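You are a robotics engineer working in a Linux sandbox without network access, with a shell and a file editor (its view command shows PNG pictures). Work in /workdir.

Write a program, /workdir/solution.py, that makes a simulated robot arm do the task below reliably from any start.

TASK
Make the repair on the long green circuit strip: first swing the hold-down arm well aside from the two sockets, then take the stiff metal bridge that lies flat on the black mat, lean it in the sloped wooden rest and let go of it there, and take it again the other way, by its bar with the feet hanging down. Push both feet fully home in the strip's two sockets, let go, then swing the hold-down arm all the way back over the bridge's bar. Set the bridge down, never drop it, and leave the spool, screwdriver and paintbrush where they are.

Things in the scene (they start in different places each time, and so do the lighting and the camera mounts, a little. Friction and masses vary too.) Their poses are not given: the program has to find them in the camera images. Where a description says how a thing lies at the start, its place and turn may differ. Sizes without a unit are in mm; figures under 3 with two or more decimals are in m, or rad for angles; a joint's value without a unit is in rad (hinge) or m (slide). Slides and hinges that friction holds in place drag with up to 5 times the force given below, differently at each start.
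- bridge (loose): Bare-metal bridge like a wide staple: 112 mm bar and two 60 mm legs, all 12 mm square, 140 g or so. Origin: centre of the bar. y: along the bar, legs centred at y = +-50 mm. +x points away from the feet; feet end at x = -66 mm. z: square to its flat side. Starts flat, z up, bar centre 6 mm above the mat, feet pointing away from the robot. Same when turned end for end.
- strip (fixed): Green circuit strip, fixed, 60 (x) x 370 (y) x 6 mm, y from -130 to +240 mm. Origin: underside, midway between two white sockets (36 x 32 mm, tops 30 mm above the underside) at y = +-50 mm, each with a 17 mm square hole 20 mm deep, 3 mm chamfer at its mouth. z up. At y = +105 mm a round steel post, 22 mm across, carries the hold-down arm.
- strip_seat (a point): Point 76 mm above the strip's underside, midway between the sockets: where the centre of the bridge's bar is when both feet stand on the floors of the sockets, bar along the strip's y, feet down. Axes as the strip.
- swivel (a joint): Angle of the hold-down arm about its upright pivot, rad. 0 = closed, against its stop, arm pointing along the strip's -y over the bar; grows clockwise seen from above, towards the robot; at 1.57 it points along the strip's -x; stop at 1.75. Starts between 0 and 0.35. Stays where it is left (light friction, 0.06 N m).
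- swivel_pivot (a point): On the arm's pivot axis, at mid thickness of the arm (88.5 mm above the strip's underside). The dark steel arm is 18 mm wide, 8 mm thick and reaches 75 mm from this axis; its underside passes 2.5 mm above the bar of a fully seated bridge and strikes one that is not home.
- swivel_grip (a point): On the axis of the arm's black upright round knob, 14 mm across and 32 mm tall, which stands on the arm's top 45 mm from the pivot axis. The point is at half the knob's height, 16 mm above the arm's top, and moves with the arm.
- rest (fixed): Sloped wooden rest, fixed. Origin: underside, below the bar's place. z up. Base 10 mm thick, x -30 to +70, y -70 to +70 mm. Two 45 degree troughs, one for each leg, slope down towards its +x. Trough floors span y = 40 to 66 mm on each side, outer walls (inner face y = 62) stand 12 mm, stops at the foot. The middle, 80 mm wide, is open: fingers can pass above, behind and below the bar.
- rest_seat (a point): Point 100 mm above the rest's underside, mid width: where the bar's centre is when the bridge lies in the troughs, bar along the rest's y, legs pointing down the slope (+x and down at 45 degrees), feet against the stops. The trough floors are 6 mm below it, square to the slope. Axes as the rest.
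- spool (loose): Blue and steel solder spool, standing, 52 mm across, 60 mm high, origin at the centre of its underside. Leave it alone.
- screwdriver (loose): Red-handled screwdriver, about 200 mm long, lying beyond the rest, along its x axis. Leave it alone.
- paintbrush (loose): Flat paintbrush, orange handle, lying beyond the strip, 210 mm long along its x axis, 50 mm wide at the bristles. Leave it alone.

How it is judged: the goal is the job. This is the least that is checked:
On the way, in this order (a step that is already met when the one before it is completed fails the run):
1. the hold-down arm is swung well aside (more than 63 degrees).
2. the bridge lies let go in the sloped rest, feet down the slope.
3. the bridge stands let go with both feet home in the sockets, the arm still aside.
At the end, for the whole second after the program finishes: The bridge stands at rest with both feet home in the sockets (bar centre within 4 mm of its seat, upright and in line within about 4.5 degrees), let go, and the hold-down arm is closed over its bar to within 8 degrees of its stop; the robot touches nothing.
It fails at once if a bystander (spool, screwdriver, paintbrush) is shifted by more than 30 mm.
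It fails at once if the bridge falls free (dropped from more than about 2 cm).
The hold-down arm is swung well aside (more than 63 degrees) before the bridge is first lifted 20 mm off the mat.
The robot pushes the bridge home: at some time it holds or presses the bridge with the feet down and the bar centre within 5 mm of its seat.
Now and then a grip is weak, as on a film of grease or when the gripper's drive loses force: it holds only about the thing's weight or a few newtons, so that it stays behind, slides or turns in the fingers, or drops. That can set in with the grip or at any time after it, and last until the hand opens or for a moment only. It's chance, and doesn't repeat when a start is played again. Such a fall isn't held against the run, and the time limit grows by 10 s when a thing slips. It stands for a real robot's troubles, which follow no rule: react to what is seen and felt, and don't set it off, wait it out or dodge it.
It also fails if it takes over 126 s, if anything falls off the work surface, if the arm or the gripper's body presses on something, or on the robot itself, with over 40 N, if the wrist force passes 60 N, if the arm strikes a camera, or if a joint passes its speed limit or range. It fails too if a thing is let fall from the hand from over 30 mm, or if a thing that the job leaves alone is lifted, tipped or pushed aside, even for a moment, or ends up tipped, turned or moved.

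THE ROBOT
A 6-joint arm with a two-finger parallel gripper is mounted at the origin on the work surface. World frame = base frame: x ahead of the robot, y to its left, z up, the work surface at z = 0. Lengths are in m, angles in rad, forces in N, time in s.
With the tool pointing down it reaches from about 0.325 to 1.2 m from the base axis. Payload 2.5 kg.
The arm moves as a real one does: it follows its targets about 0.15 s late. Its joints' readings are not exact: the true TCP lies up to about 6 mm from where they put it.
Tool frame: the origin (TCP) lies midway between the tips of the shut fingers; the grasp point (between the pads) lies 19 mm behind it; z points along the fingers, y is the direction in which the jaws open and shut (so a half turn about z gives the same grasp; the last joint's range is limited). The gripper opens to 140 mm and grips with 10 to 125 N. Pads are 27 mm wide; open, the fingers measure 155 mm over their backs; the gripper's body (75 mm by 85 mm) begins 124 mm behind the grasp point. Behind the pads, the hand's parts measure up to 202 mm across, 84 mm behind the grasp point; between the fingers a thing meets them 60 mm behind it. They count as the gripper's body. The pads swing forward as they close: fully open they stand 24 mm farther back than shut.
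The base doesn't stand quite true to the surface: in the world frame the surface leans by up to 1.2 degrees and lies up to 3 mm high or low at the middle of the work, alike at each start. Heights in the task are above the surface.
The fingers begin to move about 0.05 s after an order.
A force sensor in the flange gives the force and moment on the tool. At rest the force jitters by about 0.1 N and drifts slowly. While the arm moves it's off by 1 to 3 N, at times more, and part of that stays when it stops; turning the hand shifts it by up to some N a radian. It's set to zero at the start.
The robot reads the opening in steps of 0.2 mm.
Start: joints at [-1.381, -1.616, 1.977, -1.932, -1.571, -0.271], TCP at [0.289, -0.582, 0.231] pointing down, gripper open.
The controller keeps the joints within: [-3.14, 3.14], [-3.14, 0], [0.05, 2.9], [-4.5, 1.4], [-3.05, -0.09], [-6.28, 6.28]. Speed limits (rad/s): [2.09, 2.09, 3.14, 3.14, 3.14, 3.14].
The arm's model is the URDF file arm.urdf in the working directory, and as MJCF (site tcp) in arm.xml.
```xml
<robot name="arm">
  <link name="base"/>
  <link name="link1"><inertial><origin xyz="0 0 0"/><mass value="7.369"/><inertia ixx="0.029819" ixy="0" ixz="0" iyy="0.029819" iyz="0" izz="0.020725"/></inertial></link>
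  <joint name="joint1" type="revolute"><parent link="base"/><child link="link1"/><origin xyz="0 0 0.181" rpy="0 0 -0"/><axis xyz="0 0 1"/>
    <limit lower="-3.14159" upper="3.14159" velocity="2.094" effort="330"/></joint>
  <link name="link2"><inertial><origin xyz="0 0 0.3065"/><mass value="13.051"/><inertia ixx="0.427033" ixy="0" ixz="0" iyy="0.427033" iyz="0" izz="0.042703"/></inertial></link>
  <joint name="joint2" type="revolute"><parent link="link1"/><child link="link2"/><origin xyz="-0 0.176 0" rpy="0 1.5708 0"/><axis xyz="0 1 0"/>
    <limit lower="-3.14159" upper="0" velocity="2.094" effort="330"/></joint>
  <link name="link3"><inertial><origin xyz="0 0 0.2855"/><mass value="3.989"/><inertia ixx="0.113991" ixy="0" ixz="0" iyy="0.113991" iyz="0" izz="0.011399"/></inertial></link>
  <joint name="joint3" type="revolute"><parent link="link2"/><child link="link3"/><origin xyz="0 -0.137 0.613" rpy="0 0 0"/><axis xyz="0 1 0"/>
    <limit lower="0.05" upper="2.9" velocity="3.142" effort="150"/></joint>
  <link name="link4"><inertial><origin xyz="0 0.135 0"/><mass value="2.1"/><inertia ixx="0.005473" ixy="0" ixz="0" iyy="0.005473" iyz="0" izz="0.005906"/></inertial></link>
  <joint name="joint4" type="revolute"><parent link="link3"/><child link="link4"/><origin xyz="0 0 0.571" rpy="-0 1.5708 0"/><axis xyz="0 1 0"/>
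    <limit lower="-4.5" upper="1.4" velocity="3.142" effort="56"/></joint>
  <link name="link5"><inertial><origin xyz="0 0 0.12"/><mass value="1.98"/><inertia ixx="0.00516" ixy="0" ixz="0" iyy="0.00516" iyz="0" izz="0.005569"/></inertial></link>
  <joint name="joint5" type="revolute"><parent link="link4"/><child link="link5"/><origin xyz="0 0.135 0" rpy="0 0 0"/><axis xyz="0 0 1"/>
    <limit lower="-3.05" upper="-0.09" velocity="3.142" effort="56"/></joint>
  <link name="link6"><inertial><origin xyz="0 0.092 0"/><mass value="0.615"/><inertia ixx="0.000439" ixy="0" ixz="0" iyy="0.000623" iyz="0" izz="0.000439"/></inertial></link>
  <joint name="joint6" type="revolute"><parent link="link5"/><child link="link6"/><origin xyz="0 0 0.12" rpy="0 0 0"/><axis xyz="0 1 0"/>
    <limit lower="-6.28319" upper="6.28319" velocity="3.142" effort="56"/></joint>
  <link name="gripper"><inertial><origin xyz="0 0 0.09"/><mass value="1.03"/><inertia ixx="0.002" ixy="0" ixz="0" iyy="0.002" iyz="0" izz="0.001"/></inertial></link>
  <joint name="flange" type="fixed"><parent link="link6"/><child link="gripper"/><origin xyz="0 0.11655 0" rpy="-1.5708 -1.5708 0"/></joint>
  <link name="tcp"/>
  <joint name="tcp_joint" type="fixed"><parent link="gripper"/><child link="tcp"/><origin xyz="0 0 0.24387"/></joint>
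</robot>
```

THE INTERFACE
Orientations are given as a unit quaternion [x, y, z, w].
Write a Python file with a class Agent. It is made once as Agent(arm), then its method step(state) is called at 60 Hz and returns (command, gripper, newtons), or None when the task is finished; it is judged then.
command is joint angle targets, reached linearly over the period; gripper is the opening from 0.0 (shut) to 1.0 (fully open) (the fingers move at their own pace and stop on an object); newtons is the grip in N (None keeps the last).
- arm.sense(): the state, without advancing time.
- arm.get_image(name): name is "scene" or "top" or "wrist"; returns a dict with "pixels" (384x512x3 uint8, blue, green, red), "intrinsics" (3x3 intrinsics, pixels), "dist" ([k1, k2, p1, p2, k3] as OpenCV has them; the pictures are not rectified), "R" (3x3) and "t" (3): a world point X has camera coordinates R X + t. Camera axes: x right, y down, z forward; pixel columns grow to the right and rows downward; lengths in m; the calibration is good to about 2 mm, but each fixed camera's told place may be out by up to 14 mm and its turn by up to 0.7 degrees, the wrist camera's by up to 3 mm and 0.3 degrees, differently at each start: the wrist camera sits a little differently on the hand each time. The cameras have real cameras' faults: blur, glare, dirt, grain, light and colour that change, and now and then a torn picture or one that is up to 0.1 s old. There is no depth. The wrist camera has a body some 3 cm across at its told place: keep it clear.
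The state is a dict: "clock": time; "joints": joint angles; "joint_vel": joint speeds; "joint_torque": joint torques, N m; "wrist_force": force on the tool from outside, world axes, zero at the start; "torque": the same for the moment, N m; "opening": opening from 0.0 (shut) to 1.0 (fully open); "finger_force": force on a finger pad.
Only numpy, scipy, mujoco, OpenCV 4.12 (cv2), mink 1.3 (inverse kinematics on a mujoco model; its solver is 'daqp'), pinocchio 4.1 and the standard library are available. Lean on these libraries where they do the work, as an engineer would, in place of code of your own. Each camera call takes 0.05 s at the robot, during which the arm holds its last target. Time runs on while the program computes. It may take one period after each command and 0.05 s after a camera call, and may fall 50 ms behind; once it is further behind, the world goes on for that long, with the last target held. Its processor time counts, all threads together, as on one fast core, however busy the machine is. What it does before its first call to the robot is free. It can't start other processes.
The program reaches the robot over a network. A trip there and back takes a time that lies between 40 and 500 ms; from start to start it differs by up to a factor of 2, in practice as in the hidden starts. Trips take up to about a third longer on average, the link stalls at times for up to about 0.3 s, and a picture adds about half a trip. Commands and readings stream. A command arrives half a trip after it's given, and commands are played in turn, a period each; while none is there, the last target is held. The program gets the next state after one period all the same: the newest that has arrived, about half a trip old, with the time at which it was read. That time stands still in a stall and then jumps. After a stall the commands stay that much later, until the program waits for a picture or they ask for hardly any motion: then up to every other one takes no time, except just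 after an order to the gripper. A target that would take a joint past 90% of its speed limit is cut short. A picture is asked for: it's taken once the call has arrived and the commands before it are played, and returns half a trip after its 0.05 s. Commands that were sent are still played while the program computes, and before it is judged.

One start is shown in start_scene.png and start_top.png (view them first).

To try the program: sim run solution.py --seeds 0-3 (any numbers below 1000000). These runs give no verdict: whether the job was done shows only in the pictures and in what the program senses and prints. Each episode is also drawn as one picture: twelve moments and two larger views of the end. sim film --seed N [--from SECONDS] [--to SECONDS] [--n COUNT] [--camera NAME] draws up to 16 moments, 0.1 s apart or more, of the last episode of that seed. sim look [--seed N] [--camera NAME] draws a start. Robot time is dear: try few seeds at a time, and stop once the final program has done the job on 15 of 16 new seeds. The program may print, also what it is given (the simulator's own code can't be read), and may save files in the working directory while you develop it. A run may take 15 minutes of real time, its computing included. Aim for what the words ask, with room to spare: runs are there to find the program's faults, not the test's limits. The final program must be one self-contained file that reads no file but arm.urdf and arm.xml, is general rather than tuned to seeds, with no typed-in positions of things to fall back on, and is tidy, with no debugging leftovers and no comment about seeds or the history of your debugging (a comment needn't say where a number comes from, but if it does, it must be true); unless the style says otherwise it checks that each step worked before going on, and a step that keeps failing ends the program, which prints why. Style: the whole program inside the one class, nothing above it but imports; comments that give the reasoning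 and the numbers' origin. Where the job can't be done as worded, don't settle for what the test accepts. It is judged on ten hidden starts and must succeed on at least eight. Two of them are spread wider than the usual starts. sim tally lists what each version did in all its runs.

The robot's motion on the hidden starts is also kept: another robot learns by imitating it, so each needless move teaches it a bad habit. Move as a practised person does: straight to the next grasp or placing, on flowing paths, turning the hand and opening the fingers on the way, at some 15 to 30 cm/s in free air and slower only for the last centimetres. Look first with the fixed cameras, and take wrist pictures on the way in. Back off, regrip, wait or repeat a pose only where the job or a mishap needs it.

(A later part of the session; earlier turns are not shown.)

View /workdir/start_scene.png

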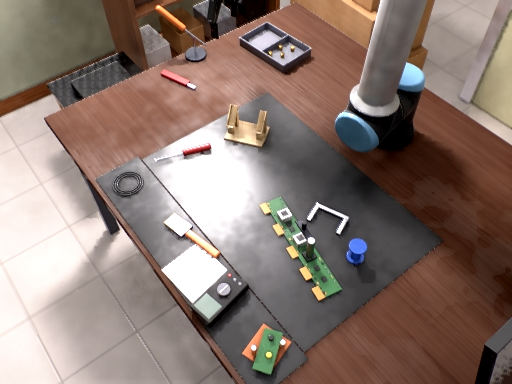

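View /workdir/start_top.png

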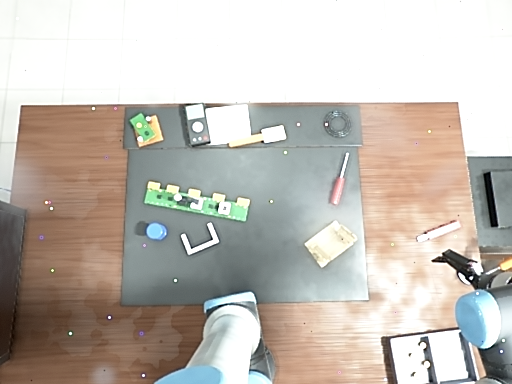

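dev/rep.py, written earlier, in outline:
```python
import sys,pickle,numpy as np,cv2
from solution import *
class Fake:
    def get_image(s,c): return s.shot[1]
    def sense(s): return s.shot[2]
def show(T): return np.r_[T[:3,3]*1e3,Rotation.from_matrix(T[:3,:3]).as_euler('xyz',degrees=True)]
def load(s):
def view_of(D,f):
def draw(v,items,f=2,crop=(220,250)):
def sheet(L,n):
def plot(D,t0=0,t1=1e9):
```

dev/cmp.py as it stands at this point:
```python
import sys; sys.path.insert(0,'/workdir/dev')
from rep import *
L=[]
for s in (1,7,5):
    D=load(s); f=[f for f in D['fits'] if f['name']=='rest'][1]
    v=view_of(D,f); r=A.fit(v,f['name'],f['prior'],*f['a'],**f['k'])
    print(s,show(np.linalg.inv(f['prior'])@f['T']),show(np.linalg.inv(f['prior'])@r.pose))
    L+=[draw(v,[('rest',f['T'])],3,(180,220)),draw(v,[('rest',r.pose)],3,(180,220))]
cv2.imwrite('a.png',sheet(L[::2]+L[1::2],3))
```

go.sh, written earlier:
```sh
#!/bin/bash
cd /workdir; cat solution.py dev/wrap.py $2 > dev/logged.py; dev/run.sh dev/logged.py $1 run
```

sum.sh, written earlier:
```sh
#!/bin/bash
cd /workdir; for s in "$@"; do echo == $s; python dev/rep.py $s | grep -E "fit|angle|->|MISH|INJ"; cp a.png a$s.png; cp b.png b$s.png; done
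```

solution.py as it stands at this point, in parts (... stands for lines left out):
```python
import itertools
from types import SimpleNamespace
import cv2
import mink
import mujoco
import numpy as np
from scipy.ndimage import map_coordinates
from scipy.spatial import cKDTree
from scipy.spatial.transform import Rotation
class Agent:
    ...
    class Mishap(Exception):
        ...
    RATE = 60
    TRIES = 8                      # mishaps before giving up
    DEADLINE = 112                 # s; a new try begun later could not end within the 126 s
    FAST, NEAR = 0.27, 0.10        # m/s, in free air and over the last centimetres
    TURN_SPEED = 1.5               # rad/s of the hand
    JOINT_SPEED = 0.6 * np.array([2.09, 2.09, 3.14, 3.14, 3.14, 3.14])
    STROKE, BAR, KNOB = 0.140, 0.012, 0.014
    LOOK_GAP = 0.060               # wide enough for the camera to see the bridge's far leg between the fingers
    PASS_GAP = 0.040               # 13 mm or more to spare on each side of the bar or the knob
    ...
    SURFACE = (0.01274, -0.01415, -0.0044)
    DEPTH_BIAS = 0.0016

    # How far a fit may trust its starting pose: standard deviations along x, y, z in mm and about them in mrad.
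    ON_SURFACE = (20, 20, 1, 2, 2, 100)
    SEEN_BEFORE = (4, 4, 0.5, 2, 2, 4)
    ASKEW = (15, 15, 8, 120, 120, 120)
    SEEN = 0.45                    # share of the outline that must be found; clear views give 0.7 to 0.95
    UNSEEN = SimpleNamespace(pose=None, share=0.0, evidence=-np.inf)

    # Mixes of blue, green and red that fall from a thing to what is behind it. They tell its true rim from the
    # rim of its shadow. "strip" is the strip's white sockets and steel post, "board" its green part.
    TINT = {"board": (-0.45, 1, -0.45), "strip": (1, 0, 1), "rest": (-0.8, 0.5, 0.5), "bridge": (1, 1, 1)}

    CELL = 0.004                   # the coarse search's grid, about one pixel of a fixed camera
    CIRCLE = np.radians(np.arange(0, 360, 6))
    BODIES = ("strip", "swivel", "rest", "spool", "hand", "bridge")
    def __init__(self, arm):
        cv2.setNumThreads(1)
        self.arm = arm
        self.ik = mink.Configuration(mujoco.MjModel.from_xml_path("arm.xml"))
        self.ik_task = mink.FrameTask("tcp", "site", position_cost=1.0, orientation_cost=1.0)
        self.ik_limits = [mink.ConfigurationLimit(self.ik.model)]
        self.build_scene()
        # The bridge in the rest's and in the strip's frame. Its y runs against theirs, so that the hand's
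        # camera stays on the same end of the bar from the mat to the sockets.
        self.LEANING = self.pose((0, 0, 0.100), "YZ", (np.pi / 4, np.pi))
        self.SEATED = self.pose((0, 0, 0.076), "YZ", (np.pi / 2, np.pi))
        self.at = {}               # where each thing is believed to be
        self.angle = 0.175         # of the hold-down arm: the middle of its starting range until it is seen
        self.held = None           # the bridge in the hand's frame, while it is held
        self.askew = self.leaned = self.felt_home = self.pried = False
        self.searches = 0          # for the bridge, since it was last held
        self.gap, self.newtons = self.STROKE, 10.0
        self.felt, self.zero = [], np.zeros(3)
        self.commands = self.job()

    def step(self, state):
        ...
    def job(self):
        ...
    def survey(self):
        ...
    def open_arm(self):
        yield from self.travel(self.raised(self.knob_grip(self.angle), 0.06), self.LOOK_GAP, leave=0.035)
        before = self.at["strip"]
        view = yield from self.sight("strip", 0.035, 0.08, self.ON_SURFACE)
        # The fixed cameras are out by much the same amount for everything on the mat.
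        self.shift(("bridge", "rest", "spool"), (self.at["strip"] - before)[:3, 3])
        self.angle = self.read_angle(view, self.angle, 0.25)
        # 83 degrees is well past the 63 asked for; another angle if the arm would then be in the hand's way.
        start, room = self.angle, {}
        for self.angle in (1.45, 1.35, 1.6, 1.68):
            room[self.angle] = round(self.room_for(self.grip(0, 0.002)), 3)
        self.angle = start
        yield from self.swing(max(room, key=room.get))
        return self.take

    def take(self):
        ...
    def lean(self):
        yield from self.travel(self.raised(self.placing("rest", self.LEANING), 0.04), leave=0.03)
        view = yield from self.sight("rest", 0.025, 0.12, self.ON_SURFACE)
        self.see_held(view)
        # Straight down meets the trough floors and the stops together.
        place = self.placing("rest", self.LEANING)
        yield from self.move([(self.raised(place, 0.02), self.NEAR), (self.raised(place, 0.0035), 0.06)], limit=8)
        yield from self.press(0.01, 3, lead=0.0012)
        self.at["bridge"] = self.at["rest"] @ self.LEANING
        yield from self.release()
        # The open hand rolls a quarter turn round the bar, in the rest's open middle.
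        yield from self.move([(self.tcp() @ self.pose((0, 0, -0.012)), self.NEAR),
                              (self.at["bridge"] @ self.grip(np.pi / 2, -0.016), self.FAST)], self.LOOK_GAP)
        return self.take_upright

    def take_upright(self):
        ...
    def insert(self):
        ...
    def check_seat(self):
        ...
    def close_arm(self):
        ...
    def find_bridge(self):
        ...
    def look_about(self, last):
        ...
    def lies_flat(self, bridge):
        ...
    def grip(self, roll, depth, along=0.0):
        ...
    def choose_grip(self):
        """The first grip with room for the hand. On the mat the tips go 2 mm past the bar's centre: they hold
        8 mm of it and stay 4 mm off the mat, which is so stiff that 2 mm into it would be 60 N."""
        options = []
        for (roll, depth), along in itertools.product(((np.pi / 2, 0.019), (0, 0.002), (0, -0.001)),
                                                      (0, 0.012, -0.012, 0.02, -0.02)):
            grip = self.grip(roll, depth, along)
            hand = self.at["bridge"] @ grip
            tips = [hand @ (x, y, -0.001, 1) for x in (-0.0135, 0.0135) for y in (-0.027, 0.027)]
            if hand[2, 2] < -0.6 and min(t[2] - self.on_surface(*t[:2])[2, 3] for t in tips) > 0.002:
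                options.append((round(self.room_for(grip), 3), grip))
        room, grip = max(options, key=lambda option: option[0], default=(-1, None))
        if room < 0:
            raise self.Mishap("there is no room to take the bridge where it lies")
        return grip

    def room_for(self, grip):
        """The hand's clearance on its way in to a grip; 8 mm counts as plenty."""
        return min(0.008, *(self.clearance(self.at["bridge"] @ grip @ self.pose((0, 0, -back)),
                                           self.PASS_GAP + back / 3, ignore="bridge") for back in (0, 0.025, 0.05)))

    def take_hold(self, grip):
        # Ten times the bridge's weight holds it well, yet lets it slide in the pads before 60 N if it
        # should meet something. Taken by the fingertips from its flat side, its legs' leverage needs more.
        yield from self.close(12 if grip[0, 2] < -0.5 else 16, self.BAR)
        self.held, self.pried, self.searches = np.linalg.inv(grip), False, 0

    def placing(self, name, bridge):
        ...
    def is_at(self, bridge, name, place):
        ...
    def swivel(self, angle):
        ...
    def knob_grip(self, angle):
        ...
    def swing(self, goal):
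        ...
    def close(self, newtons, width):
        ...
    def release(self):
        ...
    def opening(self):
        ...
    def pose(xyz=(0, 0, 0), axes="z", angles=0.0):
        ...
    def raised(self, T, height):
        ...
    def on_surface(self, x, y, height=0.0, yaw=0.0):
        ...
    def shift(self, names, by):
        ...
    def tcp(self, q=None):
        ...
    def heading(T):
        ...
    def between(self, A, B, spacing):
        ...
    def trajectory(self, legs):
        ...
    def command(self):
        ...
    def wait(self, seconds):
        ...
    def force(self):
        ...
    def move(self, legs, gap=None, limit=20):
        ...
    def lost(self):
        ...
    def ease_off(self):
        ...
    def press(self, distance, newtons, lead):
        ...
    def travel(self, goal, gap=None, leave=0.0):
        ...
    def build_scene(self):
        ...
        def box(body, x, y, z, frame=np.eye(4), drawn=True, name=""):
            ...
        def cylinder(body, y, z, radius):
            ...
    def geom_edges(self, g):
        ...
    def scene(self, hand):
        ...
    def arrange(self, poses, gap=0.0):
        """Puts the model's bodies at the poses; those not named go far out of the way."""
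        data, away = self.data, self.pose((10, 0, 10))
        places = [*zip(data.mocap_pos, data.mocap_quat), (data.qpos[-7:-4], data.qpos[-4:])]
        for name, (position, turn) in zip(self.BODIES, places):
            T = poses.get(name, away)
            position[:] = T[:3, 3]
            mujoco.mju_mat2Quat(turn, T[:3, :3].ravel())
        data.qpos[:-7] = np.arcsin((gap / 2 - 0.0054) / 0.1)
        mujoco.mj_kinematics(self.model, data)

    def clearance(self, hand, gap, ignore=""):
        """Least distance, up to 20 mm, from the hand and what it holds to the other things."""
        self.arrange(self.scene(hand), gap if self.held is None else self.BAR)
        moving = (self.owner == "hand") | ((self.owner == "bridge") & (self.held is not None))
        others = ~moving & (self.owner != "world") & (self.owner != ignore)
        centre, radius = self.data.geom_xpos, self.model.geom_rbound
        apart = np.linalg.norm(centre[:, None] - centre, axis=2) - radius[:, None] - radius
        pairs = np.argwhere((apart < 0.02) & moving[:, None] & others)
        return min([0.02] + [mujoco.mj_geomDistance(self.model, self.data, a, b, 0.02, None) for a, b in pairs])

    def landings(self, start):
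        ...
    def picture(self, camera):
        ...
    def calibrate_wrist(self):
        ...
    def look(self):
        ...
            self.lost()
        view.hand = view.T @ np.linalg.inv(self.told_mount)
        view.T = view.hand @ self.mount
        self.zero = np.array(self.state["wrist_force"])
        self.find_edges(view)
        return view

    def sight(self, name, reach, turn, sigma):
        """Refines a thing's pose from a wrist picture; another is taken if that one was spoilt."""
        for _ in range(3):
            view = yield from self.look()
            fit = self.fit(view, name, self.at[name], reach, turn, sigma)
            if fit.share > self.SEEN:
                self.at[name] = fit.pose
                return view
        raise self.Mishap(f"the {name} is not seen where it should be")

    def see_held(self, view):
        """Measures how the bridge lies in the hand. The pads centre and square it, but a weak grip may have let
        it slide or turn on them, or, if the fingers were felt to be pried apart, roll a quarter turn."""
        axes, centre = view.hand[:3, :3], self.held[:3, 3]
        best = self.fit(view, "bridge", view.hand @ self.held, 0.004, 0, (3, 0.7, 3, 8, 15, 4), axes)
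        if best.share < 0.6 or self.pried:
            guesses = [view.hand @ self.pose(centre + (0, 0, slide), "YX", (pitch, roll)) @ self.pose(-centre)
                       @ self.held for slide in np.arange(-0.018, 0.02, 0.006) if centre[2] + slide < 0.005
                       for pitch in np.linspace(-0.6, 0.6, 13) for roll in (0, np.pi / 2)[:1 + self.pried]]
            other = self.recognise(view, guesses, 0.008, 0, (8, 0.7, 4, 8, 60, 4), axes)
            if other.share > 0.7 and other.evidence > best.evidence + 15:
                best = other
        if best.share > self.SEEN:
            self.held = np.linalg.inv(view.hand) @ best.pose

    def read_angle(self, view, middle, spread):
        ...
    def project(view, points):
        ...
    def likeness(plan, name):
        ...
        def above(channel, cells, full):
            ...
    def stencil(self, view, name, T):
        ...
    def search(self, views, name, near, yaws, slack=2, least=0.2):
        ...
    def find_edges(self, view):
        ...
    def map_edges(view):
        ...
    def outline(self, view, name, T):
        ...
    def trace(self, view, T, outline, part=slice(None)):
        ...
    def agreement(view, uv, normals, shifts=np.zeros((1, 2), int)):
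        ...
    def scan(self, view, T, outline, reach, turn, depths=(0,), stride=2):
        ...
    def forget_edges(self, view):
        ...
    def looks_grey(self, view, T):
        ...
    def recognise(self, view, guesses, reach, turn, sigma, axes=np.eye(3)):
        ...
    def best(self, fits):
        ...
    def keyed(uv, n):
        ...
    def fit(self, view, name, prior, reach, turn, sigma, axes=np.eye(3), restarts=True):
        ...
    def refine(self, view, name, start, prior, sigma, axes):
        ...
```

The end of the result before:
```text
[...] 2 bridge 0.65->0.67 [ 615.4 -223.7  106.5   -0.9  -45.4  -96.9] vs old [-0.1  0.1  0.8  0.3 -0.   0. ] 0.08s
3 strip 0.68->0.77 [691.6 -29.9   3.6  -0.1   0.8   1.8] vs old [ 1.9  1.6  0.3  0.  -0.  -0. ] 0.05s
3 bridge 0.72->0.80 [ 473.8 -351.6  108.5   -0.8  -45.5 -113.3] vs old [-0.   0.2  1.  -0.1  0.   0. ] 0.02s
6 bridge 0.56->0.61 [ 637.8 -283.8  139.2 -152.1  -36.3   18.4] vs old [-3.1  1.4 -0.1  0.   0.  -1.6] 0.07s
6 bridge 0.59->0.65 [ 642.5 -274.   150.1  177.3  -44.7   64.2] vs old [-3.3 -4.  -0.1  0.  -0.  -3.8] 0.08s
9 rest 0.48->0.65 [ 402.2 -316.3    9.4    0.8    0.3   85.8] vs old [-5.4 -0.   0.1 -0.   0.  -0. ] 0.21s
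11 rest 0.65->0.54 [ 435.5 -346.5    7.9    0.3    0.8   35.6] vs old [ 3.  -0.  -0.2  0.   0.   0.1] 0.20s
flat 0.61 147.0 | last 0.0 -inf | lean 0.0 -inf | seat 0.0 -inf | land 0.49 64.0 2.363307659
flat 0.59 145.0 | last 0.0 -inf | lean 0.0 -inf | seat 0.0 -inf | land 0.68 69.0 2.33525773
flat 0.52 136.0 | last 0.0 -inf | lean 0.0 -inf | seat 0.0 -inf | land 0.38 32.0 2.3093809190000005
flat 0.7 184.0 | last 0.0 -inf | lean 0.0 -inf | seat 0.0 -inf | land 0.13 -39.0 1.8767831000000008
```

```bash
cd /workdir && cat > dev/cmp.py <<'E'
import sys; sys.path.insert(0,'/workdir/dev')
from rep import *
L=[]
for s in (4,6,7,11):
    D=load(s); f=[f for f in D['fits'] if f['name']=='rest'][0]
    v=view_of(D,f); r=A.fit(v,f['name'],f['prior'],*f['a'],**f['k'])
    r2=A.refine(v,'rest',r.pose@A.pose((-.0035,0,0)),f['prior'],np.array(A.ON_SURFACE)/1000,np.eye(3))
    print(s,r.share,r.evidence,r2.share,r2.evidence,show(np.linalg.inv(r.pose)@r2.pose))
    L+=[draw(v,[('rest',r.pose)],3,(170,200)),draw(v,[('rest',r2.pose)],3,(170,200))]
cv2.imwrite('a.png',sheet(L[::2]+L[1::2],4))
E
python dev/cmp.py
```

View /workdir/a.png

```text
4 0.7011070110701108 208.0 0.8405797101449275 151.3 [-2.5 -0.5 -1.2 -0.  -0.   0. ]
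6 0.6016260162601627 124.6 0.8645418326693227 115.20000000000002 [-2.5 -0.7 -0.9 -0.  -0.  -0.2]
7 0.6363636363636364 207.9 0.7142857142857143 115.0 [-3.   0.  -0.4  0.  -0.  -0. ]
11 0.5405405405405406 158.1 0.6510791366906474 125.4 [-3.   0.1  0.2 -0.  -0.  -0.1]
```

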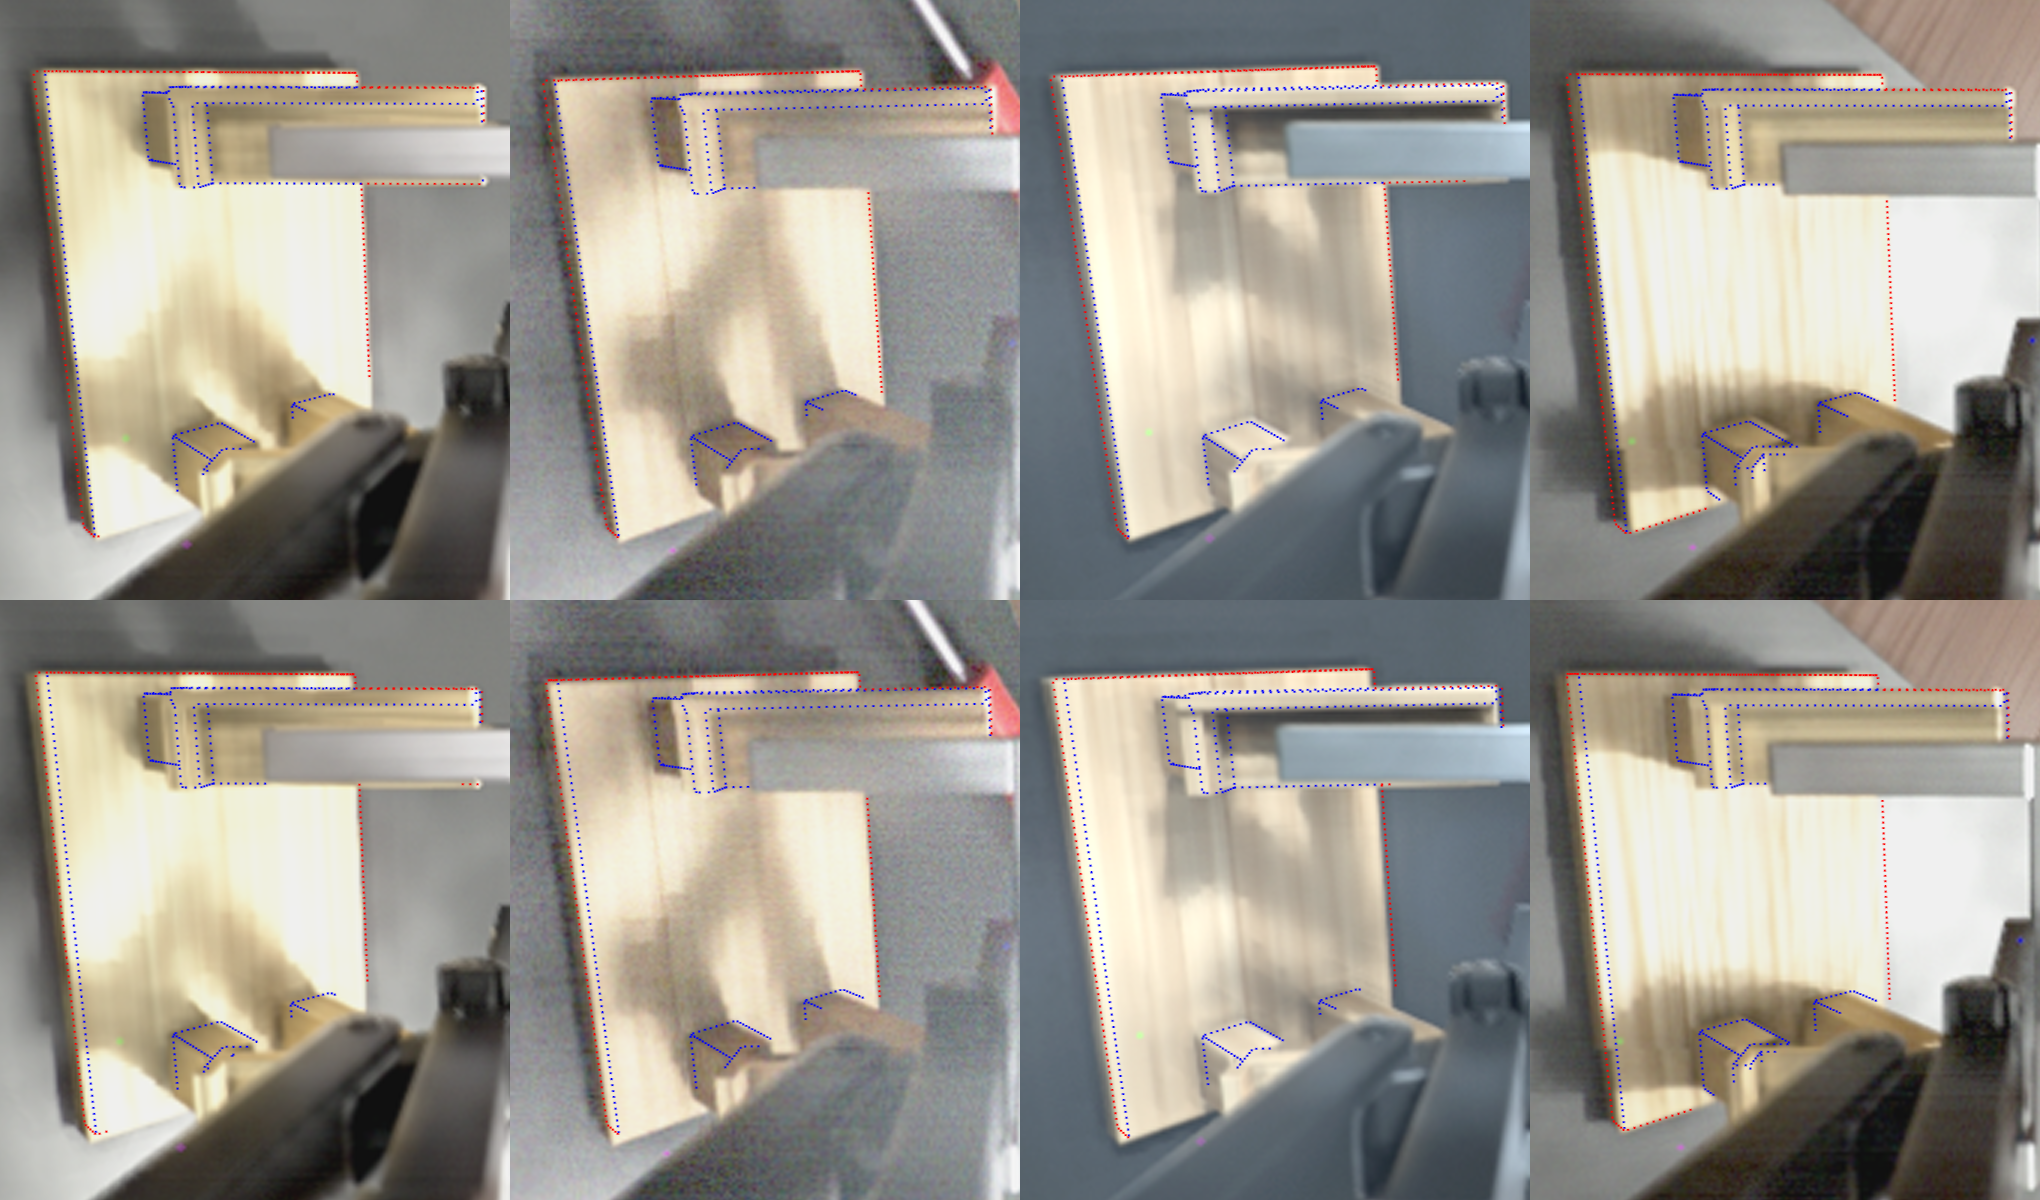

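```bash
cd /workdir && python - <<'E'
s=open('solution.py').read()
old=s[s.index('        start, room = self.angle, {}'):s.index('        return self.take\n')]
new='''        goal = max((1.45, 1.35, 1.6, 1.68), key=lambda angle: self.room_for(self.grip(0, 0.002), angle))
        yield from self.swing(goal)
'''
s=s.replace(old,new)
s=s.replace("options.append((round(self.room_for(grip), 3), grip))","options.append((self.room_for(grip, self.angle), grip))")
old=s[s.index('    def room_for('):s.index('    def take_hold')]
new='''    def room_for(self, grip, angle):
        """The hand's clearance, in whole mm, on its way in to a grip with the hold-down arm at this angle.
        8 mm counts as plenty."""
        return min(8, *(round(1000 * self.clearance(self.at["bridge"] @ grip @ self.pose((0, 0, -back)),
                                                    self.PASS_GAP + back / 3, bridge=self.AWAY,
                                                    swivel=self.swivel(angle))) for back in (0, 0.025, 0.05)))

'''
s=s.replace(old,new)
old=s[s.index('    def clearance('):s.index('        centre, radius = self.data.geom_xpos')]
new='''    def clearance(self, hand, gap, **moved):
        """Least distance, up to 20 mm, from the hand and what it holds to the other things."""
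        self.arrange({**self.scene(hand), **moved}, gap if self.held is None else self.BAR)
        moving = (self.owner == "hand") | ((self.owner == "bridge") & (self.held is not None))
        others = ~moving & (self.owner != "world")
'''
s=s.replace(old,new)
s=s.replace("        data, away = self.data, self.pose((10, 0, 10))\n","        data = self.data\n").replace("poses.get(name, away)","poses.get(name, self.AWAY)")
s=s.replace("        self.at = {}               #","        self.AWAY = self.pose((10, 0, 10))\n        self.at = {}               #")
old=s[s.index('    def sight('):s.index('    def see_held')]
new='''    def sight(self, name, reach, turn, sigma):
        """Refines a thing's pose from a wrist picture. Another is taken if that one was spoilt; if it is the
        light that is poor, the third has to do with a little less."""
        for enough in (self.SEEN, self.SEEN, self.SEEN - 0.1):
            view = yield from self.look()
            fit = self.fit(view, name, self.at[name], reach, turn, sigma)
            if fit.share > enough:
                self.at[name] = fit.pose
                return view
        raise self.Mishap(f"the {name} is not seen where it should be")

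'''
s=s.replace(old,new)
s=s.replace("clear views give 0.7 to 0.95","true fits give 0.5 to 0.95")
s=s.replace("        self.angle = self.read_angle(view, self.angle, 0.25)\n","        self.angle = self.read_angle(view, self.angle, 0.3)\n")
open('solution.py','w').write(s)
E
cat > dev/inj_t.py <<'E'

_Logged=Agent
class Agent(_Logged):
    """dev only: deliberate faults"""
    done=False; t0=None; n=0; fire=None
    def take_hold(s,grip):
        yield from super().take_hold(grip)
        s.n+=1
        if s.n==WHICH and not s.done:
            s.t0=len(s.log); s.done=True
            if MODE=='slide': s.held=s.pose((0,0,-0.012))@s.held; s.say('INJ slide')
            if MODE=='pitch': s.held=np.linalg.inv(s.true); s.say('INJ pitch')
    def grip(s,roll,depth,along=0.0):
        g=super().grip(roll,depth,along)
        if not s.done and s.n==WHICH-1 and depth in (0.019,0.002) and (roll>1)==(WHICH==2):
            if MODE=='slide': g=g@s.pose((0,0,-0.012))
            if MODE=='pitch': s.true=g; c=np.linalg.inv(g)[:3,3]; g=g@s.pose(c,'y',0.25)@s.pose(-c)
        return g
    def see_held(s,view):
        super().see_held(view)
        if MODE=='block' and s.n==2 and s.fire is None: s.fire=1; s.held=s.pose((0,0.009,0))@s.held; s.say('INJ block')
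    def step(s,st):
        r=super().step(st)
        if MODE=='drop' and r is not None and s.t0 is not None:
            k=(len(s.log)-s.t0)/60
            if AFTER<=k<AFTER+0.35:
                if s.fire is None: s.fire=1; s.say('INJ drop')
                r=(r[0],0.02/0.14,r[2])
        return r
E
cat > dev/inj.sh <<'E'
#!/bin/bash
# inj.sh seed mode which after
cd /workdir; (echo; echo "MODE,WHICH,AFTER='$2',$3,${4:-0}"; cat dev/inj_t.py) > dev/inj.py; dev/go.sh $1 dev/inj.py | grep -v FILE
E
chmod +x dev/inj.sh; time dev/inj.sh 12 drop 1 1.0; dev/inj.sh 13 drop 2 1.6; dev/inj.sh 14 slide 2; dev/sum.sh 12 13 14
```

```text
seed 12: ran (47.91 s, 4.34 s of it while the program computed)
  peaks (forces smoothed over 0.04 s; joint_speed as a share of its limit): {'wrist_N': 31.75, 'joint_speed': 0.6}
  printed:
    16.6 s, lean: the bridge slipped out of the fingers
seed 12 drawn, picture: /workdir/pics/film_59_12.png
1 run
seed 13: ran (59.23 s, 3.52 s of it while the program computed)
  peaks (forces smoothed over 0.04 s; joint_speed as a share of its limit): {'wrist_N': 21.93, 'joint_speed': 0.6}
  printed:
    27.4 s, insert: the bridge slipped out of the fingers
seed 13 drawn, picture: /workdir/pics/film_60_13.png
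1 run
seed 14: ran (43.07 s, 2.4 s of it while the program computed)
  peaks (forces smoothed over 0.04 s; joint_speed as a share of its limit): {'wrist_N': 52.23, 'joint_speed': 0.6}
  printed:
    27.2 s, insert: the hand ran into something
    27.3 s, insert: the hand ran into something
    30.2 s, insert: the hand ran into something
    30.3 s, insert: the hand ran into something
seed 14 drawn, picture: /workdir/pics/film_61_14.png
1 run
== 12
  1.23   fit hand 0.70 e32 [ 290.7 -582.1  230.9 -180.0    0.0  -63.6] d [ 0.7 -1.5  0.3  0.0 -0.0 -0.0]
  6.88   fit strip 0.72 e294 [655.0 107.0   3.8  -0.4   0.8  -7.5] d [ 4.2 -8.5  0.8 -0.0 -0.0  0.5]
  6.88   angle 0.04
 12.38   fit bridge 0.94 e179 [483.8  66.1  12.8   0.3  -0.8 171.5] d [ 3.9 -6.7  1.2 -0.1 -0.0 -2.5]
 15.07 INJ drop
 16.58   MISHAP in sight the bridge slipped out of the fingers
 16.58   MISHAP in lean the bridge slipped out of the fingers
 18.56   fit bridge 0.46 e122 [ 446.8  -87.5   14.8   -1.3   -0.3 -141.4] d [ 2.2  1.0  1.2 -1.3 -0.3  0.3]
 18.56   fit bridge 0.22 e-7 [446.6 -89.4  21.1 177.7   0.7  37.9] d [-1.4  4.3 -1.4  3.8 -0.0  0.4]
 18.56   fit bridge 0.27 e-14 [ 448.8 -143.3   67.3  -46.8   -6.7  -53.1] d [-0.2  3.4  6.0  0.3 -0.5  1.1]
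 18.56   fit bridge 0.24 e-9 [ 422.1 -155.3   95.5  -17.6  -40.8  -62.6] d [ 3.0  2.9 -1.6 -0.7 -0.6  0.3]
 18.56   fit bridge 0.19 e-21 [ 401.4 -109.4   16.7 -173.0    0.8  127.8] d [-7.1 -0.9  1.4  0.6 -0.8 -5.3]
 18.56   fit bridge 0.24 e1 [ 464.1 -135.9   22.8 -161.5   84.3  143.6] d [ 0.4  9.0 -0.3 -2.9  3.0 -1.3]
 18.56   fit bridge 0.10 e-79 [ 366.4 -137.6   71.9   11.9  -59.1 -154.9] d [-2.7  9.6  1.7 -0.3 -0.7 -0.9]
 22.35   fit bridge 0.91 e193 [ 447.5  -88.3   14.0   -0.3   -0.8 -141.6] d [ 0.0  1.0  1.2 -0.0  0.0 -0.1]
 26.13   fit rest 0.58 e213 [ 426.2 -210.8    8.3    0.8    0.4   85.1] d [-0.3  2.3  0.7  0.0  0.1  1.1]
 26.13   fit bridge 0.81 e112 [ 430.9 -208.8  148.7   -1.5  -45.2  -95.7] d [ 0.8  0.9  2.1 -0.5 -0.1 -0.2]
 28.60   -> press 1.8
 31.06   fit rest 0.79 e199 [ 423.8 -216.2    9.6    0.7    0.4   85.2] d [-5.7  1.9  1.3 -0.1 -0.0  0.1]
 31.06   fit bridge 0.94 e112 [ 425.1 -215.6  109.9   -1.1  -45.3  -94.0] d [ 0.1 -0.1  0.2 -0.0  0.0  0.0]
 35.41   fit strip 0.83 e121 [655.6 108.1   3.9  -0.4   0.8  -7.5] d [ 0.4  1.2  0.1 -0.0 -0.0  0.1]
 35.41   fit bridge 0.86 e76 [603.5  94.1 122.3 133.4 -89.2  39.6] d [-3.5 -1.7 -0.1 -0.1 -0.0 -0.3]
 39.02   -> press 4.0
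 41.13   fit bridge 0.65 e77 [657.1 105.8  81.7 144.1 -89.1  28.6] d [ 1.8  2.7  0.8  0.1  0.0 -0.1]
 46.29   fit strip 0.83 e247 [654.6 106.9   4.1  -0.4   0.7  -7.5] d [-0.8 -1.4  0.2 -0.0 -0.0 -0.0]
 46.29   angle 0.01
== 13
  1.27   fit hand 0.93 e79 [ 288.8 -583.2  232.7  180.0    0.0  -63.7] d [ 0.7  0.7 -1.5 -0.0 -0.0  0.1]
  6.78   fit strip 0.80 e349 [620.9  93.8   4.1  -0.3   0.8  -5.6] d [ -0.4 -10.2   0.6   0.0  -0.0  -1.6]
  6.78   angle 0.04
 12.62   fit bridge 0.83 e180 [ 450.3  150.9   11.8   -0.1   -0.8 -156.6] d [-1.6 -4.9  0.1 -0.0 -0.0 -0.6]
 17.24   fit rest 0.81 e191 [ 391.0 -210.8    8.5    0.7    0.5   69.8] d [-1.4 -1.1  0.4 -0.0 -0.0 -2.2]
 17.24   fit bridge 0.92 e99 [ 392.3 -205.8  147.7   -1.0  -45.1 -107.6] d [ 0.1 -0.0  0.9 -0.1  0.1  0.0]
 20.22   -> press 3.3
 22.87   fit rest 0.54 e133 [ 388.6 -213.6    8.8    0.7    0.5   69.8] d [-3.4  1.3  0.3 -0.0 -0.0 -0.0]
 22.87   fit bridge 0.76 e89 [ 390.6 -212.4  109.3   -0.8  -45.5 -109.6] d [-0.3  0.3  1.0  0.1  0.0 -0.0]
 26.11 INJ drop
 27.38   MISHAP in sight the bridge slipped out of the fingers
 27.38   MISHAP in insert the bridge slipped out of the fingers
 29.09   fit bridge 0.88 e190 [564.0  88.6  13.9   2.1   1.0  -1.0] d [ 0.1 -2.6  3.5  2.1  1.0 -1.0]
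 29.09   fit bridge 0.54 e44 [575.2  66.9 125.7 146.2 -89.4  32.3] d [-0.1  2.0  0.5  1.8  0.3 -0.1]
 29.09   fit bridge 0.28 e-1 [612.7 101.5  80.3 159.9 -89.3  13.8] d [ 0.1 -0.3 -0.7  1.6  0.1  0.0]
 32.67   fit bridge 0.89 e196 [564.1  87.7  10.3  -0.3   0.8  -1.0] d [ 0.2 -0.9 -0.0 -0.0 -0.0  0.0]
 36.98   fit rest 0.93 e230 [ 390.9 -210.8    8.5    0.7    0.5   69.8] d [ 4.2 -0.7  0.3 -0.0  0.0  0.1]
 36.98   fit bridge 0.92 e89 [ 390.7 -212.3  148.4   -1.1  -45.3 -109.2] d [ 0.1 -0.4  1.1 -0.0  0.0 -0.0]
 40.02   -> press 3.4
 42.54   fit rest 0.55 e137 [ 388.6 -213.7    8.9    0.6    0.5   69.8] d [-3.5  1.1  0.4 -0.0 -0.0 -0.0]
 42.54   fit bridge 0.73 e83 [ 390.4 -212.6  109.2   -0.8  -45.5 -109.6] d [-0.3  0.2  0.7  0.1  0.0 -0.0]
 46.70   fit strip 0.82 e148 [621.1  94.5   4.3  -0.3   0.8  -5.5] d [ 0.2  0.7  0.1 -0.0  0.0  0.1]
 46.70   fit bridge 0.58 e30 [570.5  77.9 125.5 165.0 -89.4   9.8] d [-0.4  0.4  0.3  0.1 -0.0  0.1]
 46.70   fit bridge 0.42 e18 [571.0  85.1 107.5  92.1 -73.1  82.7] d [-1.1  2.0  0.4  0.0 -0.0  0.6]
 46.70   fit bridge 0.50 e33 [572.1  97.2 113.6  92.6 -75.1  82.2] d [ 2.7 -9.8  0.3 -0.0 -0.1  2.5]
 46.70   fit bridge 0.38 e12 [571.0  85.3 107.2  91.6 -67.3  83.2] d [-1.4  1.4  0.4  0.0 -0.0  0.5]
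 46.70   fit bridge 0.49 e31 [572.1  96.5 119.2  92.6 -75.2  82.2] d [ 2.2 -9.5  0.3 -0.0 -0.1  2.7]
 46.70   fit bridge 0.40 e16 [571.1  85.9 112.8  91.6 -67.5  83.3] d [-1.4  0.6  0.3  0.0  0.0  0.7]
 46.70   fit bridge 0.34 e6 [571.0  85.6 107.0  91.3 -61.6  83.6] d [-1.5  0.8  0.3  0.1 -0.0  0.5]
 50.35   -> press 2.9
 52.43   fit bridge 0.54 e61 [621.6  95.1  80.3 151.6 -89.1  23.0] d [ 0.0 -0.3 -0.5  0.1 -0.1 -0.1]
 57.57   fit strip 0.87 e276 [620.7  93.5   4.3  -0.3   0.7  -5.6] d [-0.3 -1.0  0.0  0.0 -0.0 -0.0]
 57.57   angle -0.005
== 14
  1.31   fit hand 0.91 e66 [ 288.9 -581.8  231.5 -179.9   -0.0  -63.5] d [-0.5 -0.1 -0.3  0.1  0.0 -0.1]
  6.63   fit strip 0.75 e306 [715.1  -5.2   3.3  -0.1   0.8   8.1] d [  4.3 -20.0   0.7   0.0  -0.0   0.1]
  6.63   angle 0.235
 11.56   fit bridge 0.83 e177 [523.4 102.8  11.7   0.6  -0.6 146.1] d [ 4.5 -4.3  0.8 -0.1 -0.0 -3.9]
 16.21   fit rest 0.68 e163 [ 571.6 -212.0    5.7    0.8    0.0  109.0] d [-0.3  8.3  0.1 -0.0  0.0  1.0]
 16.21   fit bridge 0.73 e80 [ 581.0 -207.8  145.5   -1.2  -44.8  -71.5] d [ 0.3  0.6  0.7 -0.1  0.0 -0.1]
 19.18   -> press 3.1
 21.81   fit rest 0.72 e176 [ 570.2 -213.8    6.5    0.8   -0.0  109.0] d [-1.2  1.9  0.8 -0.1 -0.0  0.0]
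 21.81   fit bridge 0.94 e75 [ 571.2 -213.4  106.8   -1.1  -45.0  -70.1] d [ 0.2 -0.3  0.2 -0.0 -0.0  0.0]
 23.02 INJ slide
 25.82   fit strip 0.86 e143 [715.0  -4.9   3.4  -0.1   0.8   8.1] d [-0.1  0.3  0.1 -0.0 -0.0  0.0]
 25.82   fit bridge 0.80 e49 [671.0 -35.9 121.2 161.8 -89.2  26.5] d [-3.8  4.3  0.5 -0.0 -0.0 -0.2]
 27.18   MISHAP in move the hand ran into something
 27.18   MISHAP in insert the hand ran into something
 27.29   MISHAP in move the hand ran into something
 27.29   MISHAP in travel the hand ran into something
 27.29   MISHAP in insert the hand ran into something
 28.73   fit strip 0.85 e146 [714.9  -5.1   3.5  -0.1   0.8   8.2] d [-0.1 -0.2  0.1 -0.0  0.0  0.0]
 28.73   fit bridge 0.73 e62 [670.5 -31.0 124.6 176.3 -89.2  11.8] d [-0.6  0.0 -0.0 -0.0  0.0  0.1]
 30.17   MISHAP in move the hand ran into something
 30.17   MISHAP in insert the hand ran into something
 30.28   MISHAP in move the hand ran into something
 30.28   MISHAP in travel the hand ran into something
 30.28   MISHAP in insert the hand ran into something
 31.73   fit strip 0.86 e150 [714.9  -5.2   3.6  -0.1   0.8   8.2] d [-0.0 -0.1  0.1 -0.0  0.0  0.0]
 31.73   fit bridge 0.76 e66 [670.3 -28.5 122.8 158.6 -89.1  29.6] d [-2.5 -2.6  0.0 -0.0  0.0 -0.2]
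 34.33   -> press 1.1
 36.42   fit bridge 0.73 e90 [716.6  -5.1  80.0 161.4 -89.0  27.0] d [ 0.5  0.4  0.5  0.2 -0.1 -0.2]
 41.46   fit strip 0.88 e275 [714.8  -5.6   3.7  -0.1   0.8   8.1] d [-0.2 -0.5  0.1  0.0 -0.0 -0.1]
 41.46   angle 0.01

real	0m41.892s
user	0m0.070s
sys	0m0.008s
```

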